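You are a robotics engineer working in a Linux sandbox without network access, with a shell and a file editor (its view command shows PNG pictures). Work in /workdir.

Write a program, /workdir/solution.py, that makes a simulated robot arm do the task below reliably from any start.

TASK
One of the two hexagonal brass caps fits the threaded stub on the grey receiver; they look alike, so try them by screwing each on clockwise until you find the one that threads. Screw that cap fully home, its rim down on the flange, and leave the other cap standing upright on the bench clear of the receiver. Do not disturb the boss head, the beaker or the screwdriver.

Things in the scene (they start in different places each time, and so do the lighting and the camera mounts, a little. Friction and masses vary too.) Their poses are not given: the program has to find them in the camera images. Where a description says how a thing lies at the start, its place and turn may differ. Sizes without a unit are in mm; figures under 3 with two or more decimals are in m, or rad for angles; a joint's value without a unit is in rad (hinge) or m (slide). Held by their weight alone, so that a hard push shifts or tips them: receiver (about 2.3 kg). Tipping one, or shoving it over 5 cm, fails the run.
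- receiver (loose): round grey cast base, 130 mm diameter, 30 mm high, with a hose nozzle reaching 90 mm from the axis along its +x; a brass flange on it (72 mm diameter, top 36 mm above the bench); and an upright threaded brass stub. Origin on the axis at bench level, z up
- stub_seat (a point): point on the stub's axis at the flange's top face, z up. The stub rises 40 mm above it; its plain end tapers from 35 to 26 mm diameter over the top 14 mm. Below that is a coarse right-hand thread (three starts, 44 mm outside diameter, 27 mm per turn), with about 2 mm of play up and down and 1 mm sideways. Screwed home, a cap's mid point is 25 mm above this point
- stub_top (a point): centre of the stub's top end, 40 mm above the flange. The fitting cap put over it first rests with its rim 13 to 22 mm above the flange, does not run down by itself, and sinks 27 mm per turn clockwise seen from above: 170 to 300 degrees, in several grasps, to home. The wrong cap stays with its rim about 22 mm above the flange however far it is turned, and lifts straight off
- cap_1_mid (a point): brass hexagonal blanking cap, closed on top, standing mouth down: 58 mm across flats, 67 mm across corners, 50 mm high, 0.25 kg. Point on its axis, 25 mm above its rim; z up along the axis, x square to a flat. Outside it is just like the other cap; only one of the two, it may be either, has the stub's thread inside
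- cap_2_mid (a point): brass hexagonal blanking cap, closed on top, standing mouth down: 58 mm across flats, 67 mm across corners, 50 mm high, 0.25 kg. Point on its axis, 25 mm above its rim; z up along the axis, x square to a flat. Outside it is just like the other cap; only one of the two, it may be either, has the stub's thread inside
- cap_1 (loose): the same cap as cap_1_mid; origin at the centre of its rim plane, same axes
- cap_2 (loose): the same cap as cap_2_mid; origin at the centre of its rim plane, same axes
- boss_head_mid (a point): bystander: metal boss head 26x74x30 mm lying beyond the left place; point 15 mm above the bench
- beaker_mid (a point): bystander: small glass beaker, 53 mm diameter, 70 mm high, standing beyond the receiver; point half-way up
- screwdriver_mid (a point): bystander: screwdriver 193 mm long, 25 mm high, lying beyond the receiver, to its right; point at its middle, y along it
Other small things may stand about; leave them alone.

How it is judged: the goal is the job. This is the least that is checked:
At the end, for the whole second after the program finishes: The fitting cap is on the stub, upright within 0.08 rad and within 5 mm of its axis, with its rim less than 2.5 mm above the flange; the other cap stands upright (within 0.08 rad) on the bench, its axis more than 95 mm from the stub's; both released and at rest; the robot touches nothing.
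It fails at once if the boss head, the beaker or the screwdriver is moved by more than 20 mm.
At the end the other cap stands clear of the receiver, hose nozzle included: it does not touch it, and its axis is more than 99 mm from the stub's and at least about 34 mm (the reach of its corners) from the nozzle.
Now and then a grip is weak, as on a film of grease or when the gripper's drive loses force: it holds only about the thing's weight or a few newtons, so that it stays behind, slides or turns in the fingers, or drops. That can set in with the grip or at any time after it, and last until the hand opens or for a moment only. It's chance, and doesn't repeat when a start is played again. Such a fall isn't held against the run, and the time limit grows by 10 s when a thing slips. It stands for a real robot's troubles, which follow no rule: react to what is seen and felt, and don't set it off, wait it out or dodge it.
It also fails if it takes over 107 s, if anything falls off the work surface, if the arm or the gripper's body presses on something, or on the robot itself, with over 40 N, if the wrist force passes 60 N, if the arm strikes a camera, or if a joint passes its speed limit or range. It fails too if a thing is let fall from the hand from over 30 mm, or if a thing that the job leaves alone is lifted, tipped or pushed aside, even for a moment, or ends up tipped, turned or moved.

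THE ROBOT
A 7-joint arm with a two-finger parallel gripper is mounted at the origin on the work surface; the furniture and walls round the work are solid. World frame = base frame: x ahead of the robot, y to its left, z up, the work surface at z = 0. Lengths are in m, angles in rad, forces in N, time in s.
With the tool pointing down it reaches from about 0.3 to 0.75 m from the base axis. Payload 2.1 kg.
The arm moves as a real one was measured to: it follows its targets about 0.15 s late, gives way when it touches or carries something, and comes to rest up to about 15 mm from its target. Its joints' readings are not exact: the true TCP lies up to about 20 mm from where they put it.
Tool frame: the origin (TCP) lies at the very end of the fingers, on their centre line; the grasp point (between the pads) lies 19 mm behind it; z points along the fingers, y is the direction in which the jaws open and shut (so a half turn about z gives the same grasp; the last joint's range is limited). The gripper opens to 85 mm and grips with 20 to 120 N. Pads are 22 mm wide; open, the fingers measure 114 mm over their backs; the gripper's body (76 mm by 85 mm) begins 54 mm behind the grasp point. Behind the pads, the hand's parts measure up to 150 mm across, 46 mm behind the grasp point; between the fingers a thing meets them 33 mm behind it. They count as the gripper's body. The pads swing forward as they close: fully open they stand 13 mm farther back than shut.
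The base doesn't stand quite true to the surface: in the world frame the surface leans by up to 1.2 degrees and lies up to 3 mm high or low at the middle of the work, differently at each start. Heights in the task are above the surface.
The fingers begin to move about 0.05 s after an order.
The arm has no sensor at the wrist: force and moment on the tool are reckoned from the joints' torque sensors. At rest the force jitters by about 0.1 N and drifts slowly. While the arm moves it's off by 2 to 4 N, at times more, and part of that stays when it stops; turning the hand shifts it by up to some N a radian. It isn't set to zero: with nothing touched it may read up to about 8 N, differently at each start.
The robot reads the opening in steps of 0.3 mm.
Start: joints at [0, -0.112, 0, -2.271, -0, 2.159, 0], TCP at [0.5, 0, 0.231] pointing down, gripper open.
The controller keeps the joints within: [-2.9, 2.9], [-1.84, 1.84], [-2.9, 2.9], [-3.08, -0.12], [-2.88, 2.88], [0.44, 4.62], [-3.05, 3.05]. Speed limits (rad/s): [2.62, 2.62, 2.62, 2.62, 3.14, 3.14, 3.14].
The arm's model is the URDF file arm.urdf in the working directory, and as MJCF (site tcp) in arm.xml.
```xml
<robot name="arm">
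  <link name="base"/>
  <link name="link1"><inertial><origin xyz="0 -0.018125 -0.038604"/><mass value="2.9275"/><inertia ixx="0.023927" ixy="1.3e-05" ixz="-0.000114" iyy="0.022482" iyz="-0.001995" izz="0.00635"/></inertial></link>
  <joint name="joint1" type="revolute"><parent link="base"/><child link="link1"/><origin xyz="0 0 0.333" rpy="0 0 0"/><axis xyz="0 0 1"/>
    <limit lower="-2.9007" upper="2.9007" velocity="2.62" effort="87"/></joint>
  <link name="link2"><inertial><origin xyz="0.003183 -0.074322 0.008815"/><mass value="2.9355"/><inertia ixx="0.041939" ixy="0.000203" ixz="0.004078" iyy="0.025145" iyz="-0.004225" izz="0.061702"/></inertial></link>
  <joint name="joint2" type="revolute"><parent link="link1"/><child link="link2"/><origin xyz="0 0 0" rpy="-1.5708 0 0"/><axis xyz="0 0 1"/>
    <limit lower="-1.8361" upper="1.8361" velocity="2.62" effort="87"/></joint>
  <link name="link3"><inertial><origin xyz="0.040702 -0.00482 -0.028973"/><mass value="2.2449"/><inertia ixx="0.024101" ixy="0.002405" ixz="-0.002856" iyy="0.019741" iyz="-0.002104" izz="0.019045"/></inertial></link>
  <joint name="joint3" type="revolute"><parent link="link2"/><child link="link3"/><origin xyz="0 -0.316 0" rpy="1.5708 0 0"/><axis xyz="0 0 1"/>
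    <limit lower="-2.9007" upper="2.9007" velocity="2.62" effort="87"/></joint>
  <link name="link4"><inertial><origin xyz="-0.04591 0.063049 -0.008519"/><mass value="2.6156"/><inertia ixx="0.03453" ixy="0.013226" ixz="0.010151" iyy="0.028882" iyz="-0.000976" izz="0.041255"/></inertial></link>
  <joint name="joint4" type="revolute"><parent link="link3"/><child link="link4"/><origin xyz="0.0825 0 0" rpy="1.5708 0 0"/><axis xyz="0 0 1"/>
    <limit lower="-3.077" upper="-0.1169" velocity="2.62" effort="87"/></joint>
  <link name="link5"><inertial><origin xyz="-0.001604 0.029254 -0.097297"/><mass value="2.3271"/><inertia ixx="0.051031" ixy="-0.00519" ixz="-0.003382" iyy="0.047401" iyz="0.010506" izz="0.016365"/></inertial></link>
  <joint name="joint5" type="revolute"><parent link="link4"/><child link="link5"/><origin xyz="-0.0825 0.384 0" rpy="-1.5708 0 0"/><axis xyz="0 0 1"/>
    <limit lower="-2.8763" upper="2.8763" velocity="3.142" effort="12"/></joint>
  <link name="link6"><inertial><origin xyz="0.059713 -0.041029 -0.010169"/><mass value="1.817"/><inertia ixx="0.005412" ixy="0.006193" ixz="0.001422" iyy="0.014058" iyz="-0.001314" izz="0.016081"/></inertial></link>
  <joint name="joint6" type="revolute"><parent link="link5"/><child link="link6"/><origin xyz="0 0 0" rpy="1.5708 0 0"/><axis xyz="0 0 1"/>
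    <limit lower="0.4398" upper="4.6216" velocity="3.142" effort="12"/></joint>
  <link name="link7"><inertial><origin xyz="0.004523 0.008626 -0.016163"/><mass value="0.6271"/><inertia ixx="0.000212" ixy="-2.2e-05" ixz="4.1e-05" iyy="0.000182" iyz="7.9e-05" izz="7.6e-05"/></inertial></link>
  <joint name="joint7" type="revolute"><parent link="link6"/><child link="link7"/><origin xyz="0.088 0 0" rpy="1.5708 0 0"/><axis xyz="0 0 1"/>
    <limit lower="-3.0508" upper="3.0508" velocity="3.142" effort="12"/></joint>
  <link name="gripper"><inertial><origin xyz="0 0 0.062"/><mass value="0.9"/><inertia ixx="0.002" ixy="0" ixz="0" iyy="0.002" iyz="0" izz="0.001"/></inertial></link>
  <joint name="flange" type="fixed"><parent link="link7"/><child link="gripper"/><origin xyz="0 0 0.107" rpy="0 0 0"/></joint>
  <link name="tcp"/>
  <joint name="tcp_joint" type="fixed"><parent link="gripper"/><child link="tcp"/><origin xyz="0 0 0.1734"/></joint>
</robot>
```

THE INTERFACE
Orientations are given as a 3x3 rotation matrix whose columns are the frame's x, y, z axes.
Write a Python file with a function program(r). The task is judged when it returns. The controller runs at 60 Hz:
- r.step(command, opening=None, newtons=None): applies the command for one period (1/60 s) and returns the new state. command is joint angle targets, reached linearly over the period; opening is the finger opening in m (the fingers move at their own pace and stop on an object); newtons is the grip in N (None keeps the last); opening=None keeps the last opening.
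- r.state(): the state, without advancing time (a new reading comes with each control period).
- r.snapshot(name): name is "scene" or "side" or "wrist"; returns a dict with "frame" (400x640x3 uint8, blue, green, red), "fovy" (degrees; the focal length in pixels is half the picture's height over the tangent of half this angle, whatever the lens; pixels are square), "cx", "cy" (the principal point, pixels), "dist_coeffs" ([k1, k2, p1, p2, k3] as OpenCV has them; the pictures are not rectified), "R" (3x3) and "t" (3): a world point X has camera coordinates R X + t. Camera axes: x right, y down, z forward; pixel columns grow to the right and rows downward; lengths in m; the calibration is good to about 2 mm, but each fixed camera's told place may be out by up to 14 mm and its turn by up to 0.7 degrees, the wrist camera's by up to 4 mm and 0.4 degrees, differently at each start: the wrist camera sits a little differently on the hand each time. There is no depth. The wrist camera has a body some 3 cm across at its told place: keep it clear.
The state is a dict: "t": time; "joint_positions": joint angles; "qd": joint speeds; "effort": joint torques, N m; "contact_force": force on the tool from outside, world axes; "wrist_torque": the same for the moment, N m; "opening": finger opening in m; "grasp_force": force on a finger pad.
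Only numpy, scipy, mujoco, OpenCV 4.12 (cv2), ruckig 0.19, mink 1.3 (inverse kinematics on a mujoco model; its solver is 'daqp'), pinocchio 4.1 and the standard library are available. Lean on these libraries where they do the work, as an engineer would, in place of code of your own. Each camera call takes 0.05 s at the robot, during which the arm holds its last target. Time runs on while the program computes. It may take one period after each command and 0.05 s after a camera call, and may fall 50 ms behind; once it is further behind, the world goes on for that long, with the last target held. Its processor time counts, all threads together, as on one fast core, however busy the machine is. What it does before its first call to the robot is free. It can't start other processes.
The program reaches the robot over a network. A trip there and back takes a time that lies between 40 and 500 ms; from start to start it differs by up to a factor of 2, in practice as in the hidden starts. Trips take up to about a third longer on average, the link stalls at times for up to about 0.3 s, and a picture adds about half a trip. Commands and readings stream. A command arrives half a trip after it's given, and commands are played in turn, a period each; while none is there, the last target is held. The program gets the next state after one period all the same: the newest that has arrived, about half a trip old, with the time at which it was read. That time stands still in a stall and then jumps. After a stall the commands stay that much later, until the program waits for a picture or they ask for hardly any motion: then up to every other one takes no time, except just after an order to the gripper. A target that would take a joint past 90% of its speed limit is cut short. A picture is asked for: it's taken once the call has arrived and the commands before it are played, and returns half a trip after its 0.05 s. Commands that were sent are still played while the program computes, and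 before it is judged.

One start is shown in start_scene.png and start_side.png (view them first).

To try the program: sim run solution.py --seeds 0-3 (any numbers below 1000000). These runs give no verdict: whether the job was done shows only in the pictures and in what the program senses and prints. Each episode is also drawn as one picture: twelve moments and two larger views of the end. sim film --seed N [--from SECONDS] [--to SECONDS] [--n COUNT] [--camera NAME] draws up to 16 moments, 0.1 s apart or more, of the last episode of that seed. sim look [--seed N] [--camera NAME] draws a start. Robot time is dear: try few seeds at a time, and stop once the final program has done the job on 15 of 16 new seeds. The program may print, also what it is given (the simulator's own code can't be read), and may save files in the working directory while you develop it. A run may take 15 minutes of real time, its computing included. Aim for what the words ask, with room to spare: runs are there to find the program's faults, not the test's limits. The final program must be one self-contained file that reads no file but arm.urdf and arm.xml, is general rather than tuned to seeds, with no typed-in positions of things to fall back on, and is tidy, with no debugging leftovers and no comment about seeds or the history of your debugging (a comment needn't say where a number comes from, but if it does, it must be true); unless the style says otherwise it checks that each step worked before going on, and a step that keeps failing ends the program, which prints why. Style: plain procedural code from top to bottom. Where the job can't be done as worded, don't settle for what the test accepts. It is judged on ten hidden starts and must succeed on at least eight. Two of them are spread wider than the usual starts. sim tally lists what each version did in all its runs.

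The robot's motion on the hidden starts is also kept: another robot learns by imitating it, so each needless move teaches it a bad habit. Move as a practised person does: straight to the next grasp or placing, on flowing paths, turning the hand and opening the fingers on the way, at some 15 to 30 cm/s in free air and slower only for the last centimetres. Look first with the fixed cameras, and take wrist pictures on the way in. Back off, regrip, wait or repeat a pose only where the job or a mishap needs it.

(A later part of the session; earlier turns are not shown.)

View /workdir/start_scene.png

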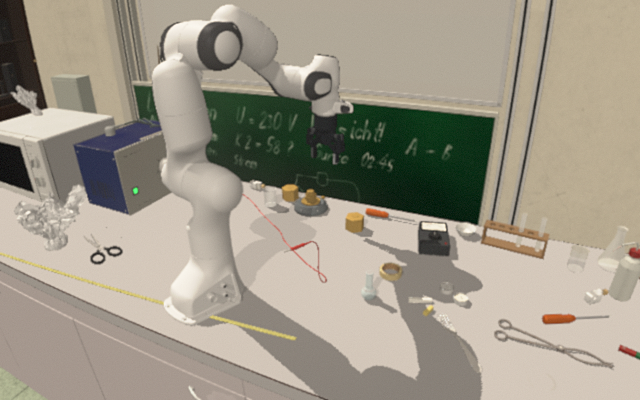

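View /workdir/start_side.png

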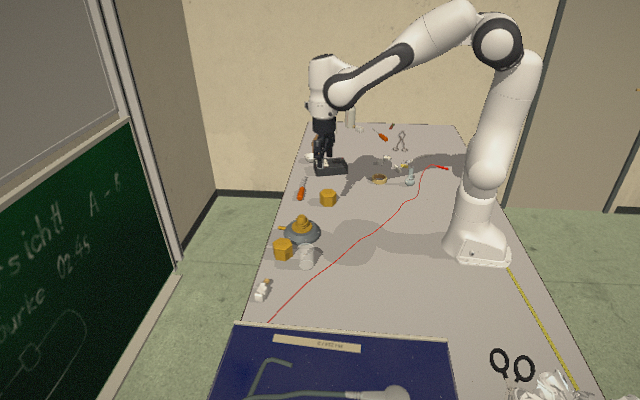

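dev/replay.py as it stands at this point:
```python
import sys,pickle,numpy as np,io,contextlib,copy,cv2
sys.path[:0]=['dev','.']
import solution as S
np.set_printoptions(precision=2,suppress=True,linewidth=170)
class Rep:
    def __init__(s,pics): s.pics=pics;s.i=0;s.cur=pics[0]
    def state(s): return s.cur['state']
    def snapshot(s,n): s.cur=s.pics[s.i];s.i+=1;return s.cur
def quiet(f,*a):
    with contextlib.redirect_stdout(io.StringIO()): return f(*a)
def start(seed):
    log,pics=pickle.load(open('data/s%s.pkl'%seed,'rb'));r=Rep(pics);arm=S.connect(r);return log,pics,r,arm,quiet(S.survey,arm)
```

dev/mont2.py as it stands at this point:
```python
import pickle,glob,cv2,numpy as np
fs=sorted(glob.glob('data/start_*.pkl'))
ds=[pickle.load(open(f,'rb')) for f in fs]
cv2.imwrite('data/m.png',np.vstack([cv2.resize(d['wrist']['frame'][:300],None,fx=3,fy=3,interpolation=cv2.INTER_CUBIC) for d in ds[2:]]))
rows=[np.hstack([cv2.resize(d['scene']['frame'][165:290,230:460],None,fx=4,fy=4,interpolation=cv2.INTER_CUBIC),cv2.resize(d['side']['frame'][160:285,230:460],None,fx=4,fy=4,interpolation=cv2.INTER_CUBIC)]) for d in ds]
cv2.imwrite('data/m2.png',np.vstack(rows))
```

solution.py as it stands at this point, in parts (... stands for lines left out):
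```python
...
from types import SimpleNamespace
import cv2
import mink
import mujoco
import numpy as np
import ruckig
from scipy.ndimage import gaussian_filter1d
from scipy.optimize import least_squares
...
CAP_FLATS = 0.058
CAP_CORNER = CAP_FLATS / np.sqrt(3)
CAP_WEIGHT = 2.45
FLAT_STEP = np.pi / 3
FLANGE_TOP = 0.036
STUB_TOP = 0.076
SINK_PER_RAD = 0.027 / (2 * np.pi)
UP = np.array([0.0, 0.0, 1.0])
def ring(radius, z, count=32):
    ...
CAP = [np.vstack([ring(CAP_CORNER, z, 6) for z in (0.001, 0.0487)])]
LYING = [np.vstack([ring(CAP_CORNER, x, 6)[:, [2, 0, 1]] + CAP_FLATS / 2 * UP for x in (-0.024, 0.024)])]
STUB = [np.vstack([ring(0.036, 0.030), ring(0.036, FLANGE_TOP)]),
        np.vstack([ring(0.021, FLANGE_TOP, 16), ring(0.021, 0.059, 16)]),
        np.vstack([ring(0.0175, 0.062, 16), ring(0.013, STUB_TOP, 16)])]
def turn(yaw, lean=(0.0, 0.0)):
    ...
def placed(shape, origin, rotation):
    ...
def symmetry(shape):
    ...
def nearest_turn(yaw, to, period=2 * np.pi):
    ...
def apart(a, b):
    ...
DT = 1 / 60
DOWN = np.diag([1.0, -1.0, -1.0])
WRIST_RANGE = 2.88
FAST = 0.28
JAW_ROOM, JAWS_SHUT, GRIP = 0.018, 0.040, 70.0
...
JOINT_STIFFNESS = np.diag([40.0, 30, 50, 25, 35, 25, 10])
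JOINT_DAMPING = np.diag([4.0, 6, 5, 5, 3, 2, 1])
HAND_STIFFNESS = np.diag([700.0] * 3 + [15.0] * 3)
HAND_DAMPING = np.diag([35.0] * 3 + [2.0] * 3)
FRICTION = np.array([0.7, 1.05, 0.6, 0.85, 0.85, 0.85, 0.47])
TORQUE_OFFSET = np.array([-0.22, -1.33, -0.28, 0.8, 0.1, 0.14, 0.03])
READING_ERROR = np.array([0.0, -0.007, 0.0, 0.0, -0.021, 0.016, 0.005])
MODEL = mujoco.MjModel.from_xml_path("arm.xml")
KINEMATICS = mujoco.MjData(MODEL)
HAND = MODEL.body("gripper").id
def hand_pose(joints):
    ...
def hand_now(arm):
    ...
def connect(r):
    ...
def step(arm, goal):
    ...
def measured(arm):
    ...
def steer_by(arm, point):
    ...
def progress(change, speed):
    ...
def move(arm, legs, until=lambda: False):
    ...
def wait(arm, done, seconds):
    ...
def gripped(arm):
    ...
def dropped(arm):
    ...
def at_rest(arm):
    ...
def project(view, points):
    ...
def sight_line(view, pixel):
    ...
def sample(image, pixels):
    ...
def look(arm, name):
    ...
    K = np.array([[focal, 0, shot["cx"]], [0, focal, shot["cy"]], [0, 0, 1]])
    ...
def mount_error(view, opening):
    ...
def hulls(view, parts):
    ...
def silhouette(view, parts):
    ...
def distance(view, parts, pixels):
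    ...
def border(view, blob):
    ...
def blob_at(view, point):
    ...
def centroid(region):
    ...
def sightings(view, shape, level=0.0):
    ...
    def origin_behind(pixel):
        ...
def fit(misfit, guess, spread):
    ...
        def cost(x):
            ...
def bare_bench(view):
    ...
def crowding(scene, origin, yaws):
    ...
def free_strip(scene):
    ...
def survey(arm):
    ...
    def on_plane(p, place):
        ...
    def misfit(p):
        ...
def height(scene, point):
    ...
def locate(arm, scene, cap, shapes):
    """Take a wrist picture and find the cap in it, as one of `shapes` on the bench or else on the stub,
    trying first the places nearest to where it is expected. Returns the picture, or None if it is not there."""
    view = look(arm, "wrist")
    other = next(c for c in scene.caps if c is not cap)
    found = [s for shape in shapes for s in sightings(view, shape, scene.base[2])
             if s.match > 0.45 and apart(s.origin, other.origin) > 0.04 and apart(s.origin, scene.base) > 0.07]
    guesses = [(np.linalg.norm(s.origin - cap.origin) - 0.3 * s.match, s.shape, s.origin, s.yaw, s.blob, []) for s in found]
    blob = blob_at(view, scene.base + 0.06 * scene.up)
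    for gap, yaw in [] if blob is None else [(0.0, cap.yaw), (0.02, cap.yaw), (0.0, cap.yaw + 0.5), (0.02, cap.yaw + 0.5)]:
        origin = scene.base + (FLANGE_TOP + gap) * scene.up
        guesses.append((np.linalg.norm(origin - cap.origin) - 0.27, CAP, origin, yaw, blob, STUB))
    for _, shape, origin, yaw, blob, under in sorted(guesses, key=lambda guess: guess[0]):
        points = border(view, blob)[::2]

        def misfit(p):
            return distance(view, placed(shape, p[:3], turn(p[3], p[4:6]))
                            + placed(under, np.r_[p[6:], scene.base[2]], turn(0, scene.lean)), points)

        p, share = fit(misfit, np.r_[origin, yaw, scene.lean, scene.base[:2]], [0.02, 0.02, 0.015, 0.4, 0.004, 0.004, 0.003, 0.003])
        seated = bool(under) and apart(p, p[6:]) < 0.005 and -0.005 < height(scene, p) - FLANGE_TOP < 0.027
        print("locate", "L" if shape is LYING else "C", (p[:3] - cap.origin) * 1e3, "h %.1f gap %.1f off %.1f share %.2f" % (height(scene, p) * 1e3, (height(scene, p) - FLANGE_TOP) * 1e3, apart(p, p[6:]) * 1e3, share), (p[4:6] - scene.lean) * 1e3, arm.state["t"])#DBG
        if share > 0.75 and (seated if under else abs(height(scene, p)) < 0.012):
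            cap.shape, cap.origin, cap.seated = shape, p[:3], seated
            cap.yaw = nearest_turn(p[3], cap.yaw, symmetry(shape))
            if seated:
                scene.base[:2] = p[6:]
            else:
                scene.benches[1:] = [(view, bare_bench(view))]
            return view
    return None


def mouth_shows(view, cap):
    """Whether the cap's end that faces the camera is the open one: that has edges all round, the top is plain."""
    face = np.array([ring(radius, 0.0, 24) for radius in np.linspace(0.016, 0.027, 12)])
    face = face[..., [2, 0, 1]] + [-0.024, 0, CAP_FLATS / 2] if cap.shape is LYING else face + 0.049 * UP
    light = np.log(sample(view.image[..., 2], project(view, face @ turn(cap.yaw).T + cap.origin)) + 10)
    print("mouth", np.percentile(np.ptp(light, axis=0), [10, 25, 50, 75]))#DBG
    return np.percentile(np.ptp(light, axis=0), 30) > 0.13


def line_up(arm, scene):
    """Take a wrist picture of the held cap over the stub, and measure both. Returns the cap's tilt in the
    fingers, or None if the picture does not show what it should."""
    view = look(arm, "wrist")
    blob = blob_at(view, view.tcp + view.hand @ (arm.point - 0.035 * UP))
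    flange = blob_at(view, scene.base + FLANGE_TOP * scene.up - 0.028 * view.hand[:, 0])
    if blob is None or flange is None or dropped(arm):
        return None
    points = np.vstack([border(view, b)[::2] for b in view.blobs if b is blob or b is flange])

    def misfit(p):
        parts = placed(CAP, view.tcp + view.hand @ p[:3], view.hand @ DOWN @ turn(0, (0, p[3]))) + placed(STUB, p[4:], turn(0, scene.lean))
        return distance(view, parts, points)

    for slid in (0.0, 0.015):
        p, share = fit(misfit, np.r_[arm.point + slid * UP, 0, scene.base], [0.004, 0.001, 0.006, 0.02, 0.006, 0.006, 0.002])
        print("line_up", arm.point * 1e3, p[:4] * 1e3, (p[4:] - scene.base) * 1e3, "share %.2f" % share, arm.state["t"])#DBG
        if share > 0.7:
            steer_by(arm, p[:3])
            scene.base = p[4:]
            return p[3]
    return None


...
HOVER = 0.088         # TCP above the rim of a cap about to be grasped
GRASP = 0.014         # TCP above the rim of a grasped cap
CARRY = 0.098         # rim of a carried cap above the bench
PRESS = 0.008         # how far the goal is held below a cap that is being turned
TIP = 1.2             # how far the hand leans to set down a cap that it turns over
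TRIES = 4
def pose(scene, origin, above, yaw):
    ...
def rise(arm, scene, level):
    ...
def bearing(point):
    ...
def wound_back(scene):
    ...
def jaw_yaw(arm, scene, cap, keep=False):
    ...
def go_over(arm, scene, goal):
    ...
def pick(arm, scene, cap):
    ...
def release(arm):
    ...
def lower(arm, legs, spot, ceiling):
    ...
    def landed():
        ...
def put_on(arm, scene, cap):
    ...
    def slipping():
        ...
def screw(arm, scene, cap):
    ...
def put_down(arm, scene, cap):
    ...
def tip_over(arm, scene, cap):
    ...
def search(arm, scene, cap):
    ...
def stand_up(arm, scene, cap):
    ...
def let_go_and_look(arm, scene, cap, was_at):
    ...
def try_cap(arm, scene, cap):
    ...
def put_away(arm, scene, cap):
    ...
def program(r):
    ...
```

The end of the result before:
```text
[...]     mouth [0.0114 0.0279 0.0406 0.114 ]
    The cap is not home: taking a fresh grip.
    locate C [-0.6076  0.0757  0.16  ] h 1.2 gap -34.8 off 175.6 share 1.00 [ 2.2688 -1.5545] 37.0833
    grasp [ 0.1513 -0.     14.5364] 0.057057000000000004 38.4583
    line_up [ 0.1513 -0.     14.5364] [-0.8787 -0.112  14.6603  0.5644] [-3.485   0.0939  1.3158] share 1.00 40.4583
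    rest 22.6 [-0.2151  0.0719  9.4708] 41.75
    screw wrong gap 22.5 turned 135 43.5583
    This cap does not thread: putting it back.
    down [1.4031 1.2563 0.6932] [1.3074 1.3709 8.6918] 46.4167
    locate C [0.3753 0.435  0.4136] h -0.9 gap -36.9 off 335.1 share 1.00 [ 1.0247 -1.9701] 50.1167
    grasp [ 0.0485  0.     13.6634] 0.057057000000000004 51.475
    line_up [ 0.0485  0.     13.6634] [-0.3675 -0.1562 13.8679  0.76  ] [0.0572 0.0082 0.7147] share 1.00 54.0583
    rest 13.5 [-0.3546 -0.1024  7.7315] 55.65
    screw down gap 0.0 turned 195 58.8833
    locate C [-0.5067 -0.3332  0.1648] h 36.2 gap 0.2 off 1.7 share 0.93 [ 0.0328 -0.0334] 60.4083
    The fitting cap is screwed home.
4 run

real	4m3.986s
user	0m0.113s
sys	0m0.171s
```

```bash
cd /workdir; python3 - <<'E'
import pickle,cv2,numpy as np
want={9:(9.2,20.64,32.23),10:(14.16,23.35,27.39,38.77),11:(9.0,19.57,30.8),12:(9.47,18.82,22.47,35.5)}
ims=[]
for s,ts in want.items():
    pics=pickle.load(open('data/s%d.pkl'%s,'rb'))[1]
    for t in ts:
        d=min(pics,key=lambda d:abs(d['state']['t']-t))
        ims.append(cv2.putText(cv2.resize(d['frame'][150:350,220:420],None,fx=2.2,fy=2.2,interpolation=cv2.INTER_CUBIC),'%d %.1f'%(s,t),(5,20),0,.7,(255,0,0),2))
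while len(ims)%5: ims.append(ims[0]*0)
cv2.imwrite('data/m.png',np.vstack([np.hstack(ims[i:i+5]) for i in range(0,len(ims),5)]))
E
mkdir -p data/fall; cp data/s9.pkl data/s10.pkl data/s11.pkl data/s12.pkl data/fall/; sim film --seed 11 --from 12 --to 30 --n 16 --camera side
```

View /workdir/data/m.png

```text
picture: /workdir/pics/part_0_11.png
```

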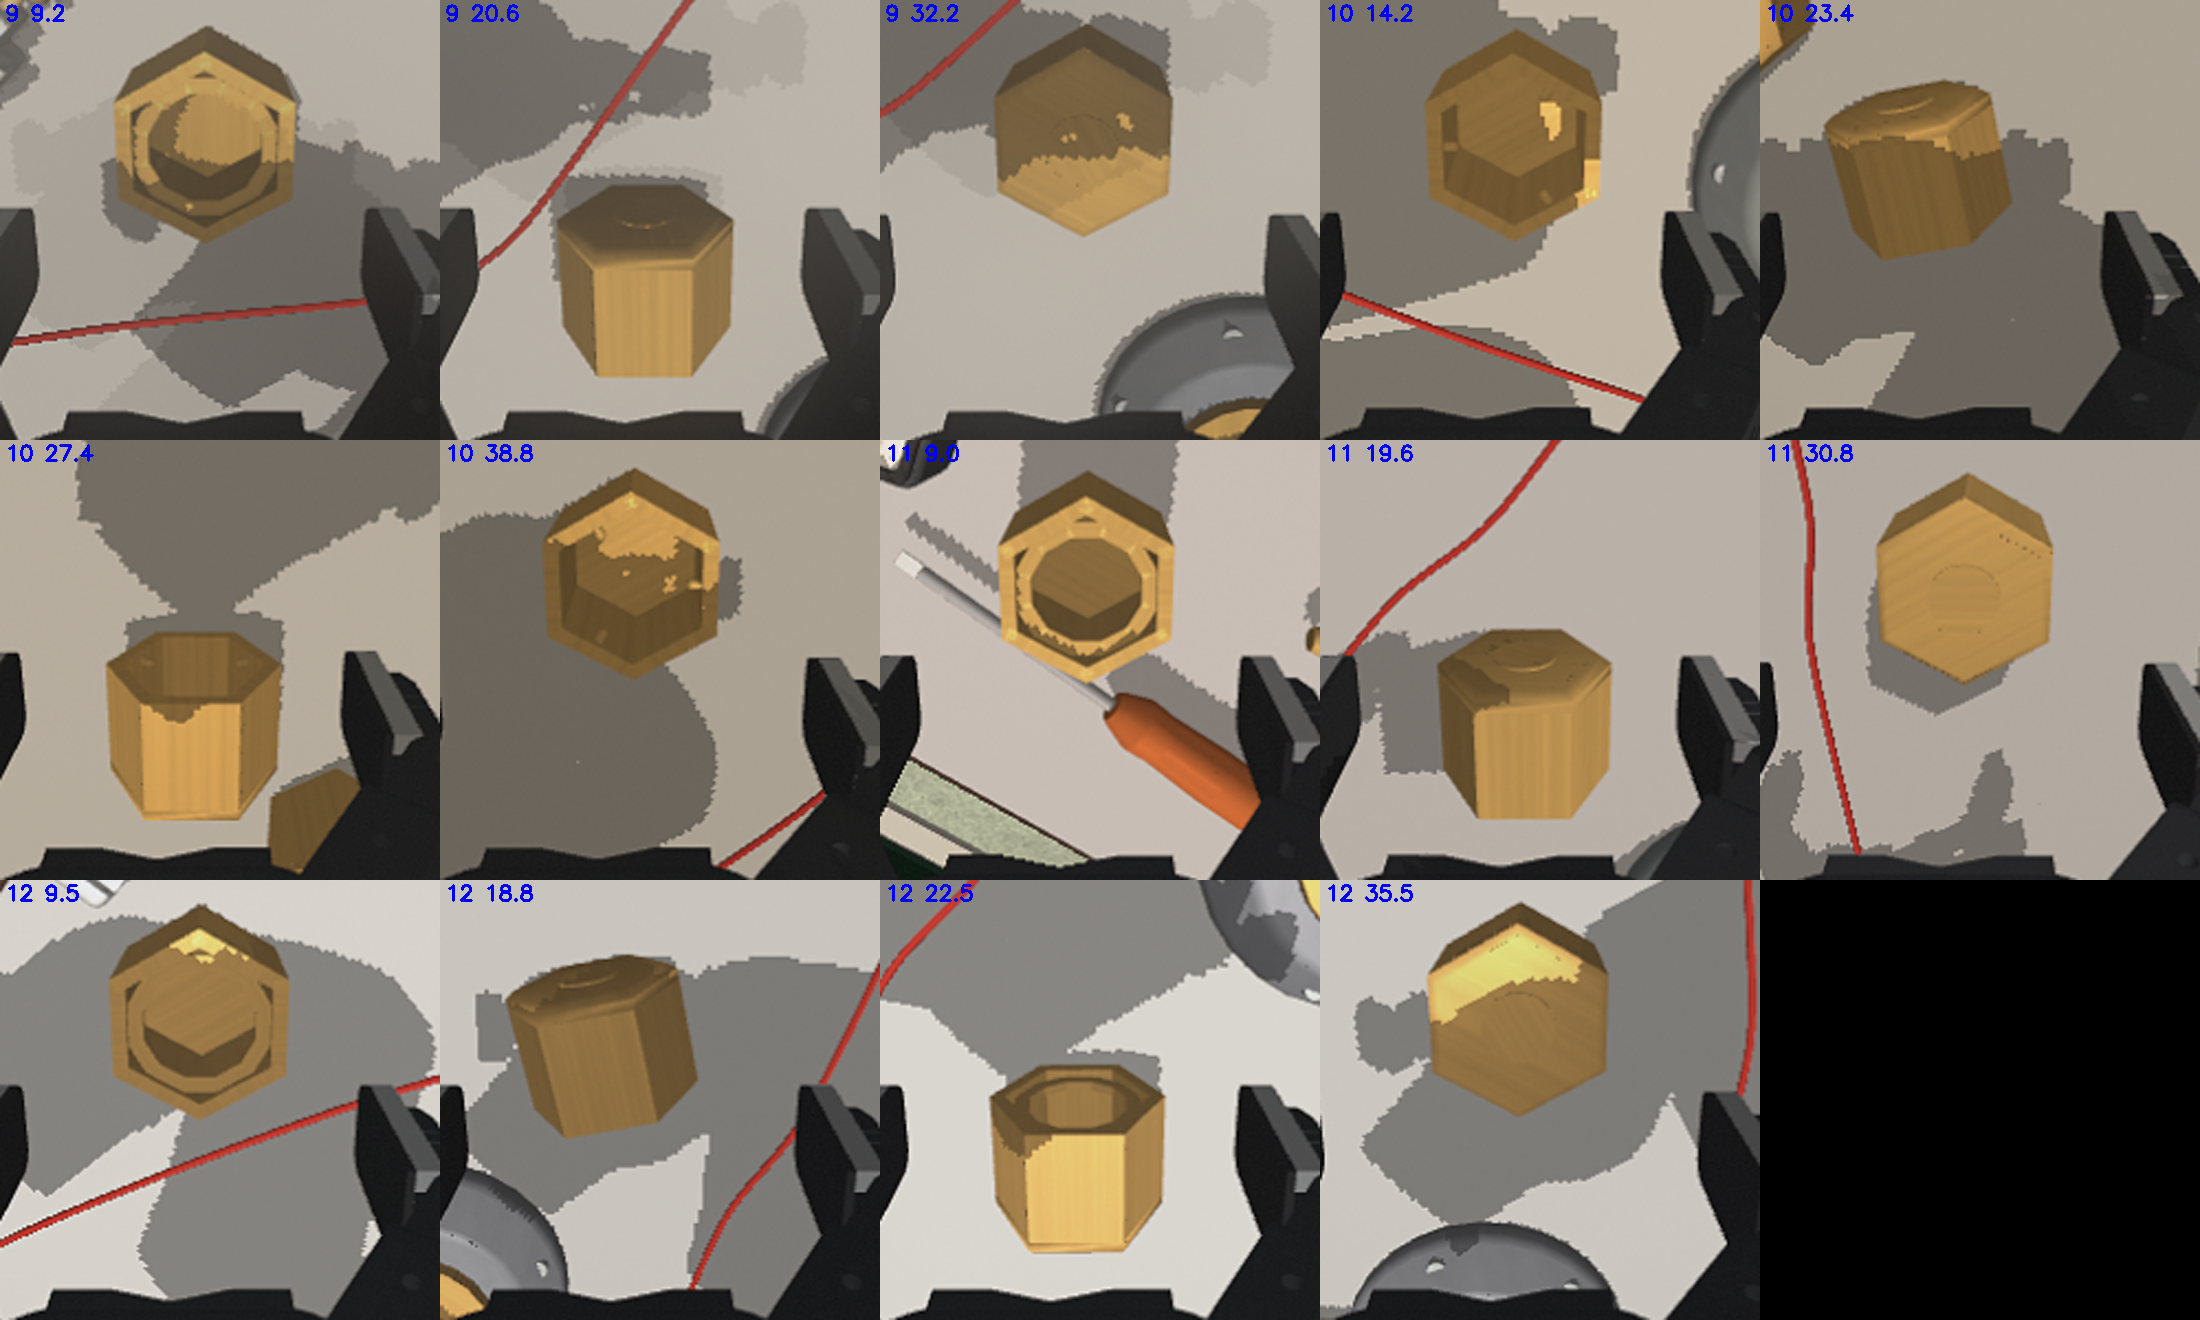

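```bash
cd /workdir; python3 - <<'E'
s=open('solution.py').read()
def between(a,b,new):
    global s
    i=s.index(a);j=s.index(b,i) if b else len(s);s=s[:i]+new+s[j:]
between('def mouth_shows','def line_up','''def mouth_shows(view, cap):
    """Whether the end of the cap that faces the camera is the open one. The half of a mouth behind which the
    inner wall is seen has a sharp edge all along it; a shadow on the top crosses only some of it."""
    angles = np.linspace(-1.2, 1.2, 20)
    far, across = np.arange(0.014, 0.0275, 0.001)[:, None] * [[np.cos(angles)], [np.sin(angles)]]
    if cap.shape is LYING:
        face = np.stack([np.full_like(far, -0.024), across, CAP_FLATS / 2 - far], axis=-1) @ turn(cap.yaw).T
    else:
        face = np.stack([far, across, np.full_like(far, 0.049)], axis=-1) @ turn(bearing(cap.origin - view.eye)).T
    light = np.log(sample(view.image[..., 2], project(view, face + cap.origin)) + 10)
    steps = np.abs(light[3:] - light[:-3]).max(axis=0)
    print("mouth", np.percentile(steps, [10, 20, 35, 50, 75]))#DBG
    return np.percentile(steps, 20) > 0.07


''')
s=s.replace('''s.shape, s.origin, s.yaw, s.blob, []) for s in found]''','''s.shape, s.origin, s.yaw + extra, s.blob, [])
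               for s in found for extra in (np.arange(4) * np.pi / 4 if s.shape is LYING else [0.0, 0.5])]''')
open('solution.py','w').write(s)
E
cat > dev/mouth.py <<'E'
from replay import *
for seed in sys.argv[1:]:
    log,pics,r,arm,sc=start(seed);cap=sc.caps[0];sc.caps[1].origin=np.ones(3)
    for i,d in enumerate(pics):
        if d['by']!='locate':continue
        p,R=S.hand_pose(d['state']['joint_positions']);cap.origin=p*[1,1,0];cap.yaw=np.arctan2(R[1,0],R[0,0]);r.i=i
        v=quiet(S.locate,arm,sc,cap,[S.CAP,S.LYING])
        if v is None: print(seed,d['state']['t'],'none');continue
        if S.apart(cap.origin,p)>.08: continue
        print(seed,'%.1f'%d['state']['t'],'L' if cap.shape is S.LYING else 'C','%.0f'%(1e3*S.apart(cap.origin,p)),end=' ');print(quiet(S.mouth_shows,v,cap),end=' ');S.mouth_shows(v,cap)
E
python3 dev/mouth.py 9 10 11 12 2 3 4 5
```

View /workdir/pics/part_0_11.png

```text
9 2.7 C 10 False mouth [0.02 0.02 0.03 0.03 0.05]
9 9.2 C 8 True mouth [0.32 0.32 0.33 0.33 0.34]
9 10.6 C 8 True mouth [0.31 0.31 0.32 0.34 0.69]
9 19.6 L 25 False mouth [0.01 0.01 0.02 0.02 0.02]
9 20.6 L 60 False mouth [0.01 0.01 0.01 0.02 0.02]
9 21.8 L 7 False mouth [0.01 0.01 0.02 0.02 0.03]
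9 31.1 C 5 False mouth [0.02 0.03 0.06 0.32 0.37]
9 32.2 C 8 False mouth [0.04 0.04 0.06 0.06 0.07]
9 34.2 C 8 False mouth [0.01 0.01 0.01 0.01 0.03]
9 47.1 C 6 False mouth [0.01 0.01 0.03 0.03 0.04]
9 51.6 C 6 False mouth [0.01 0.02 0.03 0.03 0.07]
9 53.0 C 6 False mouth [0.01 0.01 0.01 0.02 0.05]
9 64.3 C 6 False mouth [0.02 0.02 0.04 0.07 0.36]
10 2.5 C 8 False mouth [0.01 0.02 0.02 0.02 0.02]
10 7.1 C 7 False mouth [0.01 0.02 0.02 0.02 0.03]
10 8.4 C 7 False mouth [0.01 0.02 0.02 0.02 0.02]
10 14.2 C 7 True mouth [0.19 0.19 0.2  0.2  0.22]
10 14.9 C 6 True mouth [0.19 0.19 0.19 0.2  0.22]
10 23.4 L 25 False mouth [0.02 0.03 0.03 0.03 0.04]
10 27.4 L 56 True mouth [0.08 0.09 0.12 0.13 0.14]
10 28.6 L 7 True mouth [0.08 0.1  0.1  0.11 0.15]
10 37.7 C 15 True mouth [0.16 0.18 0.19 0.2  0.22]
10 38.8 C 6 True mouth [0.16 0.17 0.19 0.19 0.2 ]
10 39.5 C 6 True mouth [0.17 0.18 0.19 0.2  0.2 ]
10 48.0 L 25 False mouth [0.03 0.03 0.04 0.04 0.06]
10 52.2 L 56 True mouth [0.1  0.11 0.13 0.14 0.15]
10 53.2 L 7 True mouth [0.07 0.09 0.1  0.1  0.14]
10 62.0 C 15 True mouth [0.17 0.18 0.19 0.21 0.23]
10 63.1 C 6 True mouth [0.16 0.18 0.19 0.19 0.2 ]
10 63.8 C 6 True mouth [0.17 0.17 0.19 0.19 0.21]
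10 72.3 L 24 False mouth [0.02 0.02 0.02 0.03 0.04]
11 2.6 C 5 False mouth [0.01 0.02 0.02 0.03 0.03]
11 9.0 C 7 True mouth [0.75 0.77 0.8  0.8  0.82]
11 9.7 C 7 True mouth [0.77 0.78 0.8  0.8  0.82]
11 18.5 L 21 False mouth [0.02 0.03 0.03 0.04 0.06]
11 19.6 L 58 False mouth [0.02 0.03 0.04 0.04 0.09]
11 20.6 L 6 False mouth [0.02 0.02 0.03 0.05 0.06]
11 29.7 C 1 False mouth [0.01 0.01 0.02 0.02 0.03]
11 30.8 C 5 False mouth [0.01 0.01 0.01 0.02 0.02]
11 32.7 C 6 False mouth [0.01 0.01 0.02 0.02 0.03]
11 45.6 C 8 False mouth [0.01 0.02 0.02 0.02 0.03]
11 57.0 C 4 False mouth [0.01 0.01 0.02 0.02 0.03]
12 3.1 C 10 False mouth [0.02 0.02 0.03 0.04 0.04]
12 9.5 C 7 True mouth [0.44 0.44 0.45 0.46 0.48]
12 10.2 C 6 True mouth [0.43 0.43 0.45 0.47 0.48]
12 18.8 L 21 False mouth [0.03 0.04 0.04 0.05 0.09]
12 22.5 L 61 True mouth [0.26 0.32 0.34 0.36 0.41]
12 25.0 L 4 False mouth [0.04 0.05 0.05 0.07 0.12]
12 34.4 C 12 False mouth [0.01 0.02 0.03 0.03 0.03]
12 35.5 C 5 False mouth [0.01 0.03 0.03 0.03 0.04]
12 37.1 C 5 False mouth [0.01 0.02 0.02 0.03 0.03]
12 50.1 C 4 False mouth [0.01 0.01 0.03 0.03 0.04]
12 60.4 C 5 False mouth [0.01 0.03 0.03 0.04 0.04]
2 2.5 C 5 False mouth [0.   0.01 0.02 0.02 0.03]
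2 13.3 C 6 True mouth [0.03 0.1  0.44 0.49 0.56]
3 2.8 C 8 False mouth [0.02 0.02 0.02 0.02 0.03]
3 16.0 C 3 False mouth [0.01 0.02 0.03 0.04 0.05]
3 26.1 C 5 False mouth [0.02 0.02 0.04 0.04 0.05]
4 2.5 C 10 False mouth [0.01 0.01 0.02 0.02 0.03]
4 5.7 C 17 False mouth [0.01 0.01 0.03 0.29 0.44]
4 6.7 C 8 False mouth [0.01 0.01 0.02 0.02 0.03]
4 18.7 C 6 False mouth [0.01 0.02 0.02 0.02 0.03]
4 28.7 C 5 False mouth [0.01 0.01 0.02 0.02 0.04]
5 2.6 C 5 False mouth [0.02 0.03 0.04 0.12 0.14]
5 12.5 C 5 False mouth [0.02 0.02 0.03 0.04 0.47]
```

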